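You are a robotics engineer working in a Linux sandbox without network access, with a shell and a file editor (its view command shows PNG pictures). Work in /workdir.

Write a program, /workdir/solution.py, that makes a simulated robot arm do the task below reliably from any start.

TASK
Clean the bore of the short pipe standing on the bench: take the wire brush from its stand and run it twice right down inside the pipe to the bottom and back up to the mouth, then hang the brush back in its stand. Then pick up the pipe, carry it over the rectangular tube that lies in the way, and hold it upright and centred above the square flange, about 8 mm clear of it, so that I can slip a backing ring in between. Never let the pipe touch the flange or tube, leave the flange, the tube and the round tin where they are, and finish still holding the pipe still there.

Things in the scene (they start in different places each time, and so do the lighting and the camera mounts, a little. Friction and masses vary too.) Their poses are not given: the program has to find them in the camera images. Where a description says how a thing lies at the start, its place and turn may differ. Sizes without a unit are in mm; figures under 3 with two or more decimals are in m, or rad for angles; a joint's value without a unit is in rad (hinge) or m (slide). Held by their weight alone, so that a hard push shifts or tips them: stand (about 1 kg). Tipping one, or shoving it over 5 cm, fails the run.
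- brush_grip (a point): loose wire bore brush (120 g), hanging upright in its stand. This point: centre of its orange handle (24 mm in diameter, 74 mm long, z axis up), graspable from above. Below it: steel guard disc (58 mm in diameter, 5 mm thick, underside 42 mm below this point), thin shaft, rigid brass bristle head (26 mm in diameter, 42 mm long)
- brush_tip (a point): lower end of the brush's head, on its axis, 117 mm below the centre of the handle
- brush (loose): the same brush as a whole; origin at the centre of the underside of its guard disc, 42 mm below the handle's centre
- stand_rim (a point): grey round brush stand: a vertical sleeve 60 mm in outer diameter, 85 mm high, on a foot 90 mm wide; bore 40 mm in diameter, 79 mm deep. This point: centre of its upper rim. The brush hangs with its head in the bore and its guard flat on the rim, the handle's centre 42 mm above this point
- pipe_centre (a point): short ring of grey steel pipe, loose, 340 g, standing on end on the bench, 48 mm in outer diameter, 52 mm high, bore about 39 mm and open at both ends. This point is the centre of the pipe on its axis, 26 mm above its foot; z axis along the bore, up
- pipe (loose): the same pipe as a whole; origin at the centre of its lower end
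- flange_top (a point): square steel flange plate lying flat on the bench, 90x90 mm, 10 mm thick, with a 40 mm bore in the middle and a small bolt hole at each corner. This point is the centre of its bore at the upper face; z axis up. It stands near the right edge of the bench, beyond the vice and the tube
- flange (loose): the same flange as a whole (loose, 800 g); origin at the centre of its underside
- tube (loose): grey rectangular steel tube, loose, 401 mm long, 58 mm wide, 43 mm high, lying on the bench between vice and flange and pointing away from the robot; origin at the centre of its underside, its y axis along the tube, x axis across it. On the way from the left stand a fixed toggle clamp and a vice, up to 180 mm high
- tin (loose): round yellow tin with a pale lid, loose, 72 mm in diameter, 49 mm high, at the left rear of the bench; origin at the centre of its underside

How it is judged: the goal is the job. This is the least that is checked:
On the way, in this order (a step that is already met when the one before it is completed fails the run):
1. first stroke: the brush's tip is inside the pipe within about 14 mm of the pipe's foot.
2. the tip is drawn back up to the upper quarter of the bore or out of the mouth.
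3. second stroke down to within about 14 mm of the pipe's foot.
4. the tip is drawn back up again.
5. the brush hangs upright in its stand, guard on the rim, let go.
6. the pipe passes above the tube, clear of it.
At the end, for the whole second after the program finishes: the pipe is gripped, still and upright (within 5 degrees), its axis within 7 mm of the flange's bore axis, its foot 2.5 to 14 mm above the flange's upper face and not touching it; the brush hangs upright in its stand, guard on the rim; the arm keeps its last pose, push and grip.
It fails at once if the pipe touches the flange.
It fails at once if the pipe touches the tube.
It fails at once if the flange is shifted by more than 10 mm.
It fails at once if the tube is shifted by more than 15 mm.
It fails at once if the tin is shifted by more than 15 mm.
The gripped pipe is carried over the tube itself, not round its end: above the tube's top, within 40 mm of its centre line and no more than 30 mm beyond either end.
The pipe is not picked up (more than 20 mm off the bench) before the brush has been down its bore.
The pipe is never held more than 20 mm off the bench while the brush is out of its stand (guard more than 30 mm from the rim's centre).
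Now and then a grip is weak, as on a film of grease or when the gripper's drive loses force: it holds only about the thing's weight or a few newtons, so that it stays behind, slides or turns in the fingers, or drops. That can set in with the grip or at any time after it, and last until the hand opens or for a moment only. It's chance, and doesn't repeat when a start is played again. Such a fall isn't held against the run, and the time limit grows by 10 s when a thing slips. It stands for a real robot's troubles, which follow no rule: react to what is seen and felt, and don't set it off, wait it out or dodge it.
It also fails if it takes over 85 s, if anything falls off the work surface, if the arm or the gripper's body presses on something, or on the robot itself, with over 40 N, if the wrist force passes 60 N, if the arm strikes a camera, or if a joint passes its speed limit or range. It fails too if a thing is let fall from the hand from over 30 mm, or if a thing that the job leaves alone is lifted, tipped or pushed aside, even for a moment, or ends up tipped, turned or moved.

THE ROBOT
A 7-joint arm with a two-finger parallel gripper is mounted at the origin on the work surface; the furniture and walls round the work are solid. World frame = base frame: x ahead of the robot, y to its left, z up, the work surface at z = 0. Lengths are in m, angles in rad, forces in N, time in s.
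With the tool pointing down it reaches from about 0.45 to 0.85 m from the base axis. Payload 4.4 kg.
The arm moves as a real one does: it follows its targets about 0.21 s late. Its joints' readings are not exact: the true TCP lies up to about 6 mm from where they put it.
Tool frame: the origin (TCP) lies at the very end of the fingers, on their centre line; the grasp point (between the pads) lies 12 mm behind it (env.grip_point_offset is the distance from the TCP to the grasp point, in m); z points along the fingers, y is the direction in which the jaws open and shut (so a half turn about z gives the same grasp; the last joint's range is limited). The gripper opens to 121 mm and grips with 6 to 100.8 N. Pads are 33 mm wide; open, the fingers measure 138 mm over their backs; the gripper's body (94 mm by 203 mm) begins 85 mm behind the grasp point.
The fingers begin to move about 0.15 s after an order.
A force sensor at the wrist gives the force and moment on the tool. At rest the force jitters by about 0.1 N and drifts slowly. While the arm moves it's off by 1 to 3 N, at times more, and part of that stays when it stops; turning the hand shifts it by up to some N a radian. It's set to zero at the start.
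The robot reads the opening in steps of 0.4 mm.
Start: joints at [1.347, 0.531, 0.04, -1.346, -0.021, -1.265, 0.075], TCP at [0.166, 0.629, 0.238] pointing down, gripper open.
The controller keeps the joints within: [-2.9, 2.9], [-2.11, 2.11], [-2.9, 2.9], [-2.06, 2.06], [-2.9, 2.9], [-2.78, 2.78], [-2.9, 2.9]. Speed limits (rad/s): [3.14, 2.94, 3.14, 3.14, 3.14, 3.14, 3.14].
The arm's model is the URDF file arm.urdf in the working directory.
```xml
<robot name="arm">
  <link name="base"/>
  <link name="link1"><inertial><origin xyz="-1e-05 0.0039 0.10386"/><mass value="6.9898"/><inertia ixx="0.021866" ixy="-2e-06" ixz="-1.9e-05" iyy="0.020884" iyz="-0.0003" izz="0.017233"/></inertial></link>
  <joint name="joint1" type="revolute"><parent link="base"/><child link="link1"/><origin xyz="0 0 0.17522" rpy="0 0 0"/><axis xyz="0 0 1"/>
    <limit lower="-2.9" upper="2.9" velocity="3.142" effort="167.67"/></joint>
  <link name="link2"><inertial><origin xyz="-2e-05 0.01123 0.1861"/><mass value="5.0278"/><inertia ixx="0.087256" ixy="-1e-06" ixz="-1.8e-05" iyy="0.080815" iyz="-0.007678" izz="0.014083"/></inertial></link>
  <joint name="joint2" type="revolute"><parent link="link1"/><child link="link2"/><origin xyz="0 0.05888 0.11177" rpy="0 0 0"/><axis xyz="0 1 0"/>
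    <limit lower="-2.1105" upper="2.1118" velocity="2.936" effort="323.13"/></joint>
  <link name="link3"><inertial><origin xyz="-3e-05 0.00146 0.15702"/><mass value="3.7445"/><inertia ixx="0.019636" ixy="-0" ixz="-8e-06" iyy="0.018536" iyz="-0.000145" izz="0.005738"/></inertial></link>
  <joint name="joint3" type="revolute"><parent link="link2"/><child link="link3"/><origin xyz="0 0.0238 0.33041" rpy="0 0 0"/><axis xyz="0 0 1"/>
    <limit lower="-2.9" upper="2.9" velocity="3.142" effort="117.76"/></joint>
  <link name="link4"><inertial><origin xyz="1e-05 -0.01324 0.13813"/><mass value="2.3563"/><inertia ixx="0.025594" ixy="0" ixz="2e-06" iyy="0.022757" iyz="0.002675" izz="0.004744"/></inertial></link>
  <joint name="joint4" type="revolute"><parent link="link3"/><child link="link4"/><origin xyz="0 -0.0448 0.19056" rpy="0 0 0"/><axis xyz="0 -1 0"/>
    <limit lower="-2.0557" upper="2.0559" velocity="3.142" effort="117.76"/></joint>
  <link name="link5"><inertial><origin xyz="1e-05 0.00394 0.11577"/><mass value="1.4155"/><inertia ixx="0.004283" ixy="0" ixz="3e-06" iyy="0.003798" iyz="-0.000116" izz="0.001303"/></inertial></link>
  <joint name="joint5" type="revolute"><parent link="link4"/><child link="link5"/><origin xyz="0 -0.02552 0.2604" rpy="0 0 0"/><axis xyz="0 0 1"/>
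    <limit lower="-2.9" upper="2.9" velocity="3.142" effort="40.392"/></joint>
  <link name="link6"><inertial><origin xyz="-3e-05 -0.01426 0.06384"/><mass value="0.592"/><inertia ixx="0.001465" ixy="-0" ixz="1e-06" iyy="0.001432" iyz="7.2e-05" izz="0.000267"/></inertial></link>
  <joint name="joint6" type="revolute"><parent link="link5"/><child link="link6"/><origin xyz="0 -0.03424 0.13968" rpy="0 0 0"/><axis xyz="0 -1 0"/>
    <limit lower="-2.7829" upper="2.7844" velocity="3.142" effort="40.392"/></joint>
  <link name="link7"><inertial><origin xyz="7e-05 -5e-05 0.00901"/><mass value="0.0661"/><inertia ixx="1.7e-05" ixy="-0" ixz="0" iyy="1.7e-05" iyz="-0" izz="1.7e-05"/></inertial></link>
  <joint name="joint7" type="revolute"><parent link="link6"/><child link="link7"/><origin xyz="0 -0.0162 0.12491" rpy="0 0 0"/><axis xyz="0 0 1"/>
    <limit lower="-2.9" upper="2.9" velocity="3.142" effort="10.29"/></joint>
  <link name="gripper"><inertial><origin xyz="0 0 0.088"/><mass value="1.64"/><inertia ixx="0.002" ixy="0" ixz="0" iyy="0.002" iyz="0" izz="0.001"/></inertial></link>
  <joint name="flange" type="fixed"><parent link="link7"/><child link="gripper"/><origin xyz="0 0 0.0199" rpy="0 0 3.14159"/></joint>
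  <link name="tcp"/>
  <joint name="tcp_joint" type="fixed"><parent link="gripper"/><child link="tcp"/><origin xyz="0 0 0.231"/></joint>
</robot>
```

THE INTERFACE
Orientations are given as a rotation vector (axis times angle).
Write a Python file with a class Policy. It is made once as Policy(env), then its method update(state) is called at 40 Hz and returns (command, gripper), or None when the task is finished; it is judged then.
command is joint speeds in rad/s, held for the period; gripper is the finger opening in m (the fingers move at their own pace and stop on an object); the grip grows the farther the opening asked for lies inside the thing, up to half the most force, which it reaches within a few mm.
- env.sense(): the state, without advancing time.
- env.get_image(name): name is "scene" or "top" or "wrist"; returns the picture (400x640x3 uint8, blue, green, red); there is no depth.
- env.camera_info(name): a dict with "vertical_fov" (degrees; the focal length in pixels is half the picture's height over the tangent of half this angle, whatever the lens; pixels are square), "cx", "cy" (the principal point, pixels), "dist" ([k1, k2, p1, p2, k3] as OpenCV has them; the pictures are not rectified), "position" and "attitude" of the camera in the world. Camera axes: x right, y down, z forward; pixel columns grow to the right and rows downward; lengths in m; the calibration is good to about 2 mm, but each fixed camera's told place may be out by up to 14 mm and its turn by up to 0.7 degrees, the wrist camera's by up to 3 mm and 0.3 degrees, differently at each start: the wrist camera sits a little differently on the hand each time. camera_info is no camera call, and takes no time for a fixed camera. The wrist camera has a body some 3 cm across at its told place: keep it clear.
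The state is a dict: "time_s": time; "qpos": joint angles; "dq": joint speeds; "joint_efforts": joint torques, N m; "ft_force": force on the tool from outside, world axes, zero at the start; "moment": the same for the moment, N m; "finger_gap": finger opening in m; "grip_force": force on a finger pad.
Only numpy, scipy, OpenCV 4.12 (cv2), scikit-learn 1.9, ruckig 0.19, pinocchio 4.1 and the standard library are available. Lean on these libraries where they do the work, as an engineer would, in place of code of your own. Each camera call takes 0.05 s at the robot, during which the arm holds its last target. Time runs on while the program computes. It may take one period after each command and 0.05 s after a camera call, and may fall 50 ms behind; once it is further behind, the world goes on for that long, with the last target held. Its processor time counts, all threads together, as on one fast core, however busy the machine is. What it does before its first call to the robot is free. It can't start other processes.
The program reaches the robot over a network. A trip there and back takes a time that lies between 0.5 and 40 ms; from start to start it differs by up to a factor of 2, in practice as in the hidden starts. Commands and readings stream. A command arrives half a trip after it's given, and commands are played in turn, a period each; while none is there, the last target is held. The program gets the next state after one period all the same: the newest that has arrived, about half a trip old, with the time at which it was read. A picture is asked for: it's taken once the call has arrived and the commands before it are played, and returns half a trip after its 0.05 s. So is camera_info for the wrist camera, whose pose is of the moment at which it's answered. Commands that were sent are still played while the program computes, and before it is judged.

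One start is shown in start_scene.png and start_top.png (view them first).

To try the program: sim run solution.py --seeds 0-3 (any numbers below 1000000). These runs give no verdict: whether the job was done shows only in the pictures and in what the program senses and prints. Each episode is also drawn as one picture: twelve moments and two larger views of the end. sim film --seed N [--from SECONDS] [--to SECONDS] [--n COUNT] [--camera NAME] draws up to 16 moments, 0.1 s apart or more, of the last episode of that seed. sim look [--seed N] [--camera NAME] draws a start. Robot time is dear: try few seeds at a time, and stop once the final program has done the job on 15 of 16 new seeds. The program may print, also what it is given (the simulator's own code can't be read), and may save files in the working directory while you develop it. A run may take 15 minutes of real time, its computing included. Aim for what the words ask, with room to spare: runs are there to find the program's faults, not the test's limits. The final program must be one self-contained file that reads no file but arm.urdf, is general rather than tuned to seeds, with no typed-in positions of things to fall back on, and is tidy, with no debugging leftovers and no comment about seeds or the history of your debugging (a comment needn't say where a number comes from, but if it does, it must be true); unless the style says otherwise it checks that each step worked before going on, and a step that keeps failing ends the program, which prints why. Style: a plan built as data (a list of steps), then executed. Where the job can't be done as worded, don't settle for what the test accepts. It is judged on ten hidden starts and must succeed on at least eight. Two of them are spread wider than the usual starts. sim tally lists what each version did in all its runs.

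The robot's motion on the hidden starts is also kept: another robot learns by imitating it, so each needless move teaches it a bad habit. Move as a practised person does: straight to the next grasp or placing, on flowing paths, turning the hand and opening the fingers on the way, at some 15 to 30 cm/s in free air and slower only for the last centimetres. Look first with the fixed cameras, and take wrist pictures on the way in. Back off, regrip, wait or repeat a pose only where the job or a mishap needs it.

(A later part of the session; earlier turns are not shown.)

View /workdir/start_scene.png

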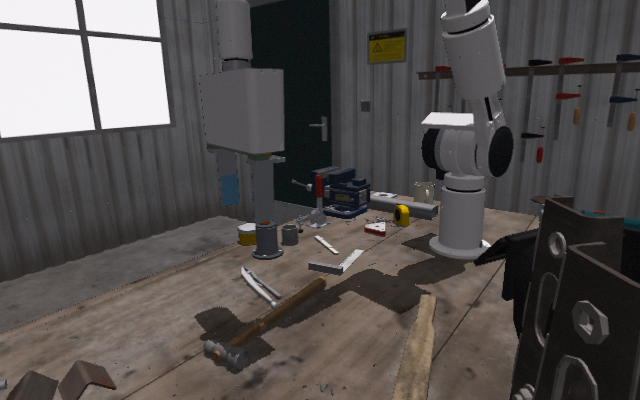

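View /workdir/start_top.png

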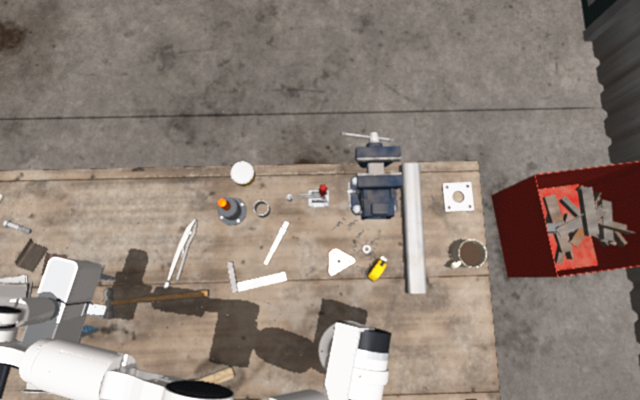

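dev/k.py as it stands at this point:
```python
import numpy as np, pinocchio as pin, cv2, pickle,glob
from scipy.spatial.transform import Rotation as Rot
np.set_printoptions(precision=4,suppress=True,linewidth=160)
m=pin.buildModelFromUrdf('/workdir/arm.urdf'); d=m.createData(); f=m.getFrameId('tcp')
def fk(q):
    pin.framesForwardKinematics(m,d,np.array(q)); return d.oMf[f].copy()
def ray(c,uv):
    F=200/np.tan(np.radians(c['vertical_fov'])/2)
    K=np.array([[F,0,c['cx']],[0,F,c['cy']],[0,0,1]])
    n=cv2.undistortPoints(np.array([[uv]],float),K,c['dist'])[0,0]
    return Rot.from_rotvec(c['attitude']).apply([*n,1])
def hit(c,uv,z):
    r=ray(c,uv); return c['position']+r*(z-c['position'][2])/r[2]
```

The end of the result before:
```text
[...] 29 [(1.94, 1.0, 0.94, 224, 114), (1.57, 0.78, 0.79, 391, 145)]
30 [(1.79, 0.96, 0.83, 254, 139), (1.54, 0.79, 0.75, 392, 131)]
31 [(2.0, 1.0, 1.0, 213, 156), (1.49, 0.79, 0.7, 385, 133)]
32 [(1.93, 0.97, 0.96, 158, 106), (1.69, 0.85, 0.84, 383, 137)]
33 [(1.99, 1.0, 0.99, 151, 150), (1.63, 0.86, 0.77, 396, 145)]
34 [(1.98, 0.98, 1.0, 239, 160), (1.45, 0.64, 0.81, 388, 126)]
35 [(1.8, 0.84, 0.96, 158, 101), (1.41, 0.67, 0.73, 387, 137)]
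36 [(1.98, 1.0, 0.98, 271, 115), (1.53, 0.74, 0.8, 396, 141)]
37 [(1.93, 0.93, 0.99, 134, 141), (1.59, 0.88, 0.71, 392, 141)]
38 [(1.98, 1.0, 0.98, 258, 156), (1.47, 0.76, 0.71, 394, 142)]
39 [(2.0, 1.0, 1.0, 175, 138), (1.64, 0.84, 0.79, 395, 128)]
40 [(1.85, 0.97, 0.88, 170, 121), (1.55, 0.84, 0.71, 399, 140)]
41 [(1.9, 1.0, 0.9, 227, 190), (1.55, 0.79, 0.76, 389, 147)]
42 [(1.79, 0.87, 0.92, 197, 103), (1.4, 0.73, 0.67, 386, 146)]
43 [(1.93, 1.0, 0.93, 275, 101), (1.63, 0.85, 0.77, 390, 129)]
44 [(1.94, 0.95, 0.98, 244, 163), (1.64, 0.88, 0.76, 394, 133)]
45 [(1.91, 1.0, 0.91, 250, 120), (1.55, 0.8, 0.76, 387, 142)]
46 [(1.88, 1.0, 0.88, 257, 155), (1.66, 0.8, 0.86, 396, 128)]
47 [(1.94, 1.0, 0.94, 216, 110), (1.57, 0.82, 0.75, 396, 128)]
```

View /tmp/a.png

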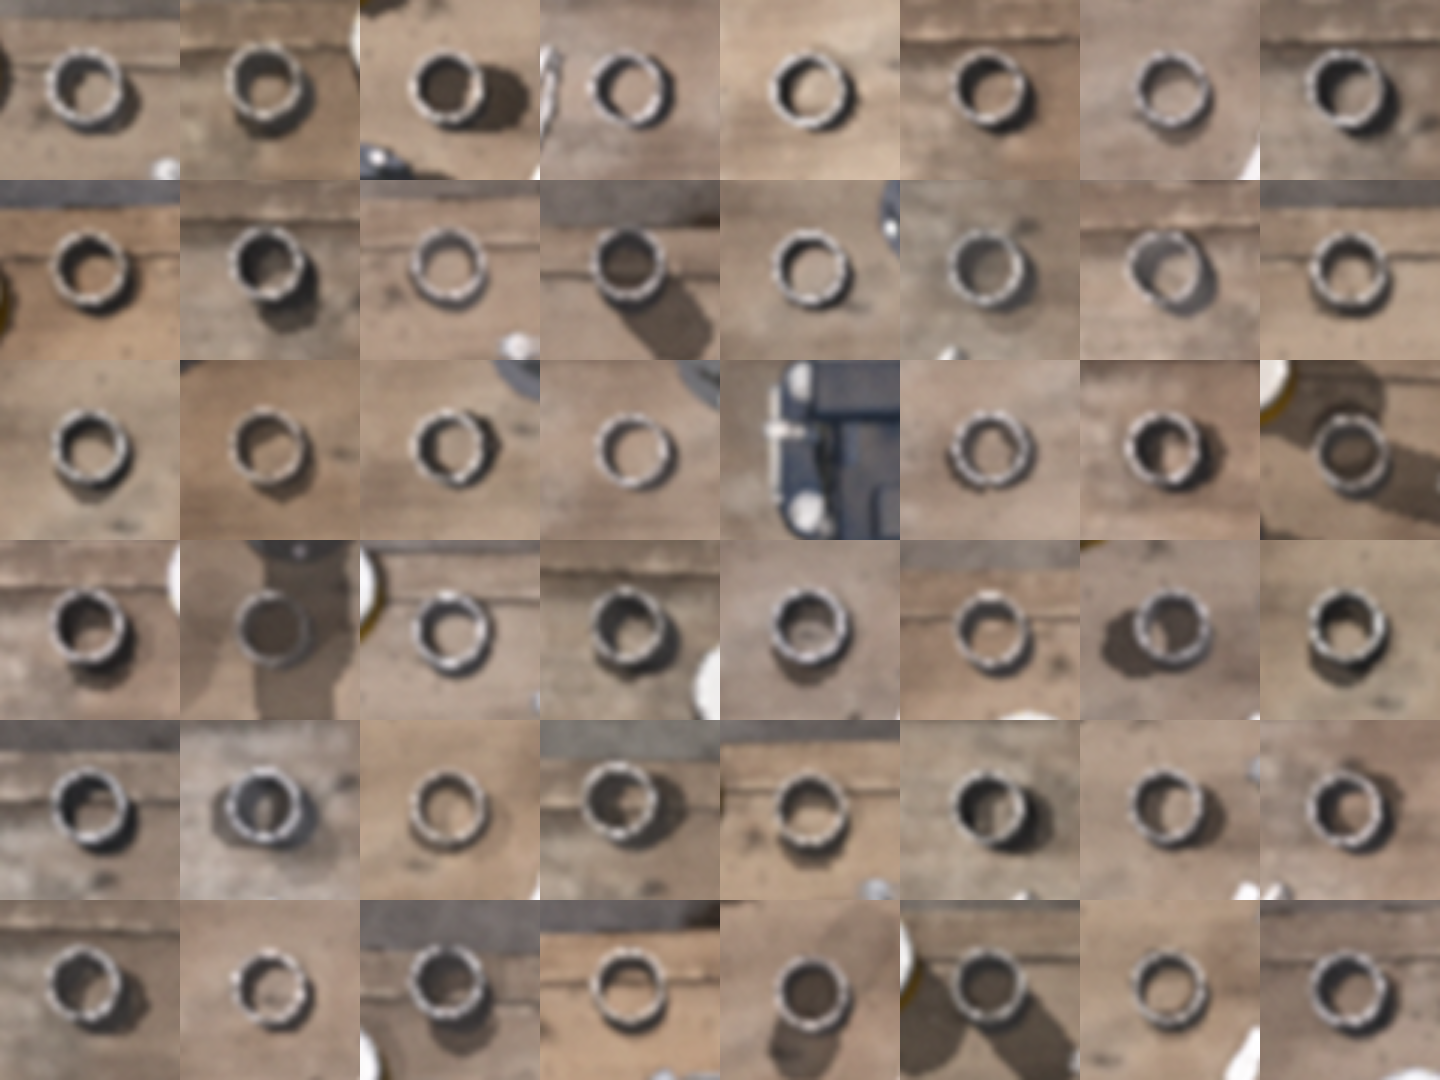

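```bash
cd /workdir; cat > dev/probe1.py <<'E'
import numpy as np, cv2, pickle, time, pinocchio as pin
from scipy.spatial.transform import Rotation as Rot
DT=.025
class Policy:
    def __init__(s, env):
        s.env=env; s.m=pin.buildModelFromUrdf('arm.urdf'); s.d=s.m.createData(); s.f=s.m.getFrameId('tcp')
        s.st=env.sense(); s.q=s.st['qpos'].copy(); s.log=[]; s.pics=[]; s.g=.121; s.gen=s.run()
    def ik(s,p):
        T=pin.SE3(Rot.from_euler('z',p[3]).as_matrix()@np.diag([1.,-1,-1]),p[:3]); q=s.q.copy()
        for _ in range(3):
            J=pin.computeFrameJacobian(s.m,s.d,q,s.f,pin.LOCAL); pin.framesForwardKinematics(s.m,s.d,q)
            q+=np.linalg.pinv(J)@pin.log6(s.d.oMf[s.f].actInv(T)).vector
        return q
    def pic(s,cam='wrist'):
        t0=s.st['time_s']; im=s.env.get_image(cam); a=s.env.sense(); c=s.env.camera_info(cam); b=s.env.sense()
        s.pics.append((cam,t0,im,a,c,b))
    def move(s,p,T,pics=()):
        p=np.array(p); n=int(T/DT); p0=s.p
        for i in range(1,n+1):
            u=i/n; s.p=p0+(p-p0)*(3*u*u-2*u**3); q=s.ik(s.p); v=(q-s.q)/DT; s.q=q
            yield v
            if i in [int(k*n) for k in pics]: s.pic()
    def wait(s,T):
        for _ in range(int(T/DT)): yield np.zeros(7)
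    def run(s):
        pin.framesForwardKinematics(s.m,s.d,s.q); T=s.d.oMf[s.f]
        s.p=np.array([*T.translation,np.arctan2(T.rotation[1,0],T.rotation[0,0])]); s.pic('top'); s.pic()
        s.g=.06
        yield from s.move([.41,.368,.22,0],2.2,(.5,.7,.85))
        yield from s.wait(.8); s.pic(); s.pic('scene')
        yield from s.move([.41,.368,.175,0],.6)
        yield from s.wait(.6); s.pic()
        yield from s.move([.53,.22,.19,0],1.2,(.3,.5,.7))
        yield from s.wait(.8); s.pic()
        yield from s.move([.53,.22,.08,-.5],1.,(.5,))
        yield from s.wait(.6); s.pic(); s.pic('scene')
        yield from s.move([.53,.22,.24,-.5],1.)
        yield from s.move([.396,-.358,.24,-1.57],3,(.35,.7,.85))
        yield from s.wait(.8); s.pic()
        yield from s.move([.396,-.358,.07,-1.57],1.2,(.5,))
        yield from s.wait(.8); s.pic(); s.pic('scene');s.pic('top')
        pickle.dump((s.log,s.pics),open('/workdir/dev/p1.pkl','wb'))
    def update(s,st):
        s.st=st; s.log.append((st,s.q.copy()))
        v=next(s.gen,None)
        return None if v is None else (v,s.g)
E
sim run dev/probe1.py --seeds 0; cd dev; python3 -c "
from k import *
log,pics=pickle.load(open('p1.pkl','rb'))
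for cam,t0,im,a,c,b in pics:
    if cam=='wrist':
        X=fk(b['qpos']).inverse()*pin.SE3(Rot.from_rotvec(c['attitude']).as_matrix(),c['position'])
        print(t0,a['time_s'],b['time_s'],X.translation,Rot.from_matrix(X.rotation).as_rotvec(),np.abs(b['dq']).max())
ims=[p[2] for p in pics[2:]]; print(len(ims))
while len(ims)%3: ims.append(ims[0]*0)
M=np.vstack([np.hstack(ims[i:i+3]) for i in range(0,len(ims),3)])
cv2.imwrite('/tmp/a0.png',M[:1600]);cv2.imwrite('/tmp/a1.png',M[1600:])
for st,q in log[::8]: print(round(st['time_s'],3),fk(q).translation,fk(st['qpos']).translation,st['ft_force'],st['finger_gap'])
"
```

View /tmp/a0.png

View /tmp/a1.png

```text
seed 0: ran (17.22 s)
  peaks (forces smoothed over 0.04 s; joint_speed as a share of its limit): {'wrist_N': 1.45, 'joint_speed': 0.19}
seed 0 drawn, picture: /workdir/pics/film_2_0.png
1 run
0.0 0.1083 0.1167 [ 0.0672 -0.0117 -0.2112] [-0.161  -0.1611  1.5658] 0.000932609014830419
1.2167 1.275 1.2833 [ 0.0672 -0.0117 -0.2112] [-0.161  -0.1611  1.5658] 0.36190863773075693
1.7083 1.7667 1.775 [ 0.0672 -0.0117 -0.2112] [-0.161  -0.1611  1.5658] 0.30593487769331934
2.1 2.1667 2.1667 [ 0.0672 -0.0117 -0.2112] [-0.161  -0.1611  1.5658] 0.2085454671747109
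3.3167 3.3833 3.3833 [ 0.0672 -0.0117 -0.2112] [-0.161  -0.1611  1.5658] 0.0008339966492229182
4.5917 4.65 4.6583 [ 0.0672 -0.0117 -0.2112] [-0.161  -0.1611  1.5658] 0.0012527057386823974
5.0083 5.075 5.075 [ 0.0672 -0.0117 -0.2112] [-0.161  -0.1611  1.5658] 0.23973303628828102
5.3 5.3667 5.3667 [ 0.0672 -0.0117 -0.2112] [-0.161  -0.1611  1.5658] 0.3591076413795774
5.5917 5.6583 5.6583 [ 0.0672 -0.0117 -0.2112] [-0.161  -0.1611  1.5658] 0.38039846913870085
6.8333 6.8917 6.8917 [ 0.0672 -0.0117 -0.2112] [-0.161  -0.1611  1.5658] 0.0020775810364206857
7.3917 7.45 7.4583 [ 0.0671 -0.012  -0.2124] [-0.1612 -0.1605  1.5608] 0.4541585313467721
8.5333 8.5917 8.6 [ 0.0672 -0.0117 -0.2112] [-0.161  -0.1611  1.5658] 0.0033226361747239787
10.7 10.7583 10.7583 [ 0.0672 -0.0117 -0.2112] [-0.161  -0.1611  1.5658] 0.2355923554781033
11.8083 11.8667 11.875 [ 0.0652 -0.0131 -0.2112] [-0.1613 -0.1607  1.5618] 0.5765891273454671
12.325 12.3833 12.3917 [ 0.0657 -0.0124 -0.2112] [-0.1612 -0.1609  1.5631] 0.4165440065882523
13.6417 13.7 13.7083 [ 0.0672 -0.0117 -0.2112] [-0.161  -0.1611  1.5658] 0.001618441573523232
14.2833 14.3417 14.35 [ 0.0672 -0.0117 -0.2112] [-0.161  -0.1611  1.5658] 0.37907891444006503
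15.75 15.8167 15.8167 [ 0.0672 -0.0117 -0.2112] [-0.161  -0.1611  1.5658] 0.0007783078243511325
21
0.0 [0.1656 0.6285 0.238 ] [0.1656 0.6285 0.238 ] [0. 0. 0.] 0.12100399999999999
0.317 [0.1713 0.6224 0.2376] [0.1657 0.6285 0.2381] [-0.3381  0.2038  0.3111] 0.11849799999999999
0.517 [0.1869 0.6058 0.2364] [0.1717 0.6217 0.2376] [-0.4087  0.633  -0.6006] 0.08842599999999999
0.717 [0.2102 0.5809 0.2347] [0.1879 0.6049 0.2369] [-0.9903  0.0293 -0.3114] 0.061576
0.917 [0.239  0.5502 0.2326] [0.2113 0.5805 0.2353] [-0.3097 -0.2143 -1.2483] 0.060143999999999996
1.117 [0.2712 0.516  0.2302] [0.2398 0.5503 0.2333] [-0.6566  0.8629 -0.1276] 0.060143999999999996
1.383 [0.3044 0.4805 0.2278] [0.2801 0.5076 0.2307] [1.5854 0.5816 0.0305] 0.060143999999999996
1.583 [0.3366 0.4463 0.2254] [0.3049 0.4807 0.2282] [0.3768 0.8609 0.2774] 0.060143999999999996
1.85 [0.3654 0.4156 0.2233] [0.3448 0.4383 0.2257] [ 2.3253 -1.6219 -0.6543] 0.060143999999999996
2.05 [0.3887 0.3907 0.2216] [0.3655 0.4163 0.2242] [ 1.8261 -0.4138  0.0161] 0.060143999999999996
2.317 [0.4043 0.3741 0.2204] [0.3912 0.3883 0.2217] [ 0.6837 -0.0724  0.7854] 0.060143999999999996
2.517 [0.41  0.368 0.22 ] [0.4027 0.375  0.2204] [ 0.6947 -1.5436 -0.4864] 0.060143999999999996
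2.717 [0.41  0.368 0.22 ] [0.4087 0.3691 0.2202] [ 1.0078 -0.4926 -0.6589] 0.060143999999999996
2.917 [0.41  0.368 0.22 ] [0.4095 0.3685 0.2204] [ 0.9379 -0.8006 -0.2703] 0.060143999999999996
3.117 [0.41  0.368 0.22 ] [0.4098 0.3683 0.2204] [ 1.2152 -1.0058 -0.3906] 0.060143999999999996
3.317 [0.41  0.368 0.22 ] [0.41   0.3681 0.2204] [ 1.0163 -1.0847 -0.3056] 0.060143999999999996
3.642 [0.41   0.368  0.2075] [0.4108 0.3686 0.2197] [ 0.7522 -1.0111 -0.0253] 0.060143999999999996
3.842 [0.41  0.368 0.185] [0.4111 0.3677 0.2067] [ 1.13   -0.9908  0.5292] 0.060143999999999996
4.042 [0.41  0.368 0.175] [0.4102 0.3677 0.1863] [ 0.7908 -0.7696 -0.2333] 0.060143999999999996
4.242 [0.41  0.368 0.175] [0.4101 0.3678 0.177 ] [ 1.0028 -1.0765 -0.045 ] 0.060143999999999996
4.442 [0.41  0.368 0.175] [0.4103 0.3681 0.1761] [ 0.9781 -0.9837 -0.3982] 0.060143999999999996
4.708 [0.4106 0.3672 0.1751] [0.4102 0.3681 0.1756] [ 0.7179 -1.0022 -0.1251] 0.060143999999999996
4.908 [0.424  0.3508 0.1767] [0.4121 0.3658 0.1755] [ 0.7299 -0.3639 -0.1957] 0.060143999999999996
5.175 [0.4493 0.3195 0.1799] [0.4298 0.3431 0.1769] [ 0.216  -2.2702 -0.6085] 0.060143999999999996
5.442 [0.4795 0.2822 0.1837] [0.4585 0.3088 0.1816] [ 0.9539 -1.5112  0.5005] 0.060143999999999996
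5.708 [0.5075 0.2477 0.1872] [0.4892 0.2711 0.1857] [ 2.4198 -2.9064  0.824 ] 0.060143999999999996
5.908 [0.5262 0.2247 0.1895] [0.5085 0.2467 0.1881] [ 1.2598 -1.4786  0.2992] 0.060143999999999996
6.108 [0.53 0.22 0.19] [0.5245 0.2266 0.1897] [ 1.4791 -1.4219  0.2109] 0.060143999999999996
6.308 [0.53 0.22 0.19] [0.5291 0.2211 0.1902] [ 0.6543 -1.0731 -0.3052] 0.060143999999999996
6.508 [0.53 0.22 0.19] [0.5296 0.2208 0.1904] [ 0.5804 -0.9147  0.0221] 0.060143999999999996
6.708 [0.53 0.22 0.19] [0.5298 0.2205 0.1904] [ 0.7491 -0.6132 -0.1723] 0.060143999999999996
6.967 [0.53   0.22   0.1882] [0.53   0.2202 0.1904] [ 0.4636 -0.7116 -0.0234] 0.060143999999999996
7.167 [0.53   0.22   0.1696] [0.5307 0.2207 0.1871] [1.1558 0.0001 1.8097] 0.060143999999999996
7.367 [0.53   0.22   0.1391] [0.5306 0.2201 0.1686] [ 1.2243 -0.7749  0.6849] 0.060143999999999996
7.633 [0.53   0.22   0.1073] [0.5302 0.2201 0.1352] [ 0.4059 -1.0663  0.0891] 0.060143999999999996
7.833 [0.53   0.22   0.0847] [0.5302 0.2202 0.1085] [ 0.9809 -0.641   0.0135] 0.060143999999999996
8.033 [0.53 0.22 0.08] [0.5297 0.2198 0.0871] [ 0.7187 -1.7704 -1.156 ] 0.060143999999999996
8.233 [0.53 0.22 0.08] [0.5302 0.22   0.0816] [ 0.6716 -1.5037  0.2908] 0.060143999999999996
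8.433 [0.53 0.22 0.08] [0.5304 0.2202 0.0811] [ 0.3422 -1.7897  0.2726] 0.060143999999999996
8.75 [0.53   0.22   0.0845] [0.5302 0.2201 0.0805] [ 0.5985 -1.5067 -0.1077] 0.060143999999999996
8.95 [0.53   0.22   0.1146] [0.5289 0.2196 0.0866] [-0.7654 -2.2219 -1.6196] 0.060143999999999996
9.15 [0.53 0.22 0.16] [0.5301 0.2201 0.1168] [ 1.3627 -1.3672 -0.2149] 0.060143999999999996
9.35 [0.53   0.22   0.2054] [0.5306 0.2206 0.1602] [ 1.3515 -1.5432 -0.4651] 0.060143999999999996
9.55 [0.53   0.22   0.2355] [0.5309 0.2206 0.2038] [ 0.967  -1.3672  0.0476] 0.060143999999999996
9.75 [0.5296 0.2181 0.24  ] [0.5308 0.2203 0.2323] [ 0.6299 -1.9424  1.0825] 0.060143999999999996
9.95 [0.5262 0.2038 0.24  ] [0.5294 0.2177 0.2387] [ 0.7797 -0.6831  0.2498] 0.060143999999999996
10.15 [0.5201 0.1772 0.24  ] [0.5254 0.2026 0.2398] [ 0.9611 -0.0277 -0.595 ] 0.060143999999999996
10.35 [0.5115 0.1403 0.24  ] [0.5199 0.1757 0.2404] [ 0.761  -2.1268 -0.6474] 0.060143999999999996
10.55 [0.5011 0.0952 0.24  ] [0.5118 0.1391 0.2405] [ 1.3601 -1.3827  0.657 ] 0.060143999999999996
10.808 [0.4892 0.0439 0.24  ] [0.4986 0.0807 0.2407] [-0.4638 -4.5063  0.1975] 0.060143999999999996
11.008 [ 0.4763 -0.0115  0.24  ] [0.4894 0.0414 0.2403] [ 0.7617 -1.297  -0.0667] 0.060143999999999996
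11.208 [ 0.463 -0.069  0.24 ] [ 0.4774 -0.0114  0.2404] [-0.1533 -0.3216 -0.8928] 0.060143999999999996
11.408 [ 0.4497 -0.1265  0.24  ] [ 0.4644 -0.0681  0.2406] [ 1.0708 -3.4005 -1.7637] 0.060143999999999996
11.608 [ 0.4368 -0.1819  0.24  ] [ 0.451  -0.1254  0.2405] [-0.6344 -2.7028 -0.0464] 0.060143999999999996
11.808 [ 0.4249 -0.2332  0.24  ] [ 0.4379 -0.1804  0.2404] [-0.6495 -2.7856  0.4622] 0.060143999999999996
12.075 [ 0.4145 -0.2783  0.24  ] [ 0.424  -0.2369  0.2403] [ 0.5417 -1.0365 -0.2872] 0.060143999999999996
12.275 [ 0.4059 -0.3152  0.24  ] [ 0.4147 -0.2771  0.2404] [-0.3509 -1.1514 -0.2352] 0.060143999999999996
12.542 [ 0.3998 -0.3418  0.24  ] [ 0.4039 -0.3195  0.2403] [-0.2153 -1.3319  0.2069] 0.060143999999999996
12.742 [ 0.3964 -0.3561  0.24  ] [ 0.3996 -0.3408  0.2407] [-0.3327 -2.624   0.5423] 0.060143999999999996
12.942 [ 0.396 -0.358  0.24 ] [ 0.3967 -0.3541  0.2403] [-0.2734 -2.8916 -0.0949] 0.060143999999999996
13.142 [ 0.396 -0.358  0.24 ] [ 0.3962 -0.3572  0.2404] [ 0.0853 -2.2545  0.1987] 0.060143999999999996
13.342 [ 0.396 -0.358  0.24 ] [ 0.3963 -0.3576  0.2404] [-0.32   -2.0413  0.0849] 0.060143999999999996
13.542 [ 0.396 -0.358  0.24 ] [ 0.3961 -0.3579  0.2404] [-0.6103 -2.0324  0.0776] 0.060143999999999996
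13.808 [ 0.396  -0.358   0.2365] [ 0.396  -0.358   0.2403] [-0.586  -2.0956  0.0801] 0.060143999999999996
14.008 [ 0.396  -0.358   0.2124] [ 0.3966 -0.3584  0.2349] [-0.3228 -2.1737  1.3255] 0.060143999999999996
14.208 [ 0.396  -0.358   0.1738] [ 0.3965 -0.3582  0.2107] [ 0.2675 -1.9353  0.8047] 0.060143999999999996
14.475 [ 0.396  -0.358   0.1309] [ 0.3962 -0.3576  0.1652] [-0.1638 -1.8769  0.431 ] 0.060143999999999996
14.675 [ 0.396  -0.358   0.0936] [ 0.3966 -0.3581  0.1312] [-0.1707 -2.0106 -0.2649] 0.060143999999999996
14.875 [ 0.396 -0.358  0.072] [ 0.3963 -0.3577  0.0959] [-0.0804 -2.8986 -1.4483] 0.060143999999999996
15.075 [ 0.396 -0.358  0.07 ] [ 0.3959 -0.3578  0.0756] [-0.5325 -2.0026 -0.3579] 0.060143999999999996
15.275 [ 0.396 -0.358  0.07 ] [ 0.3962 -0.3583  0.0717] [-0.1131 -2.3336 -0.033 ] 0.060143999999999996
15.475 [ 0.396 -0.358  0.07 ] [ 0.3964 -0.3582  0.071 ] [-0.3188 -2.3275 -0.1886] 0.060143999999999996
15.675 [ 0.396 -0.358  0.07 ] [ 0.3962 -0.3581  0.0705] [ 0.1529 -2.3597 -0.0105] 0.060143999999999996
```

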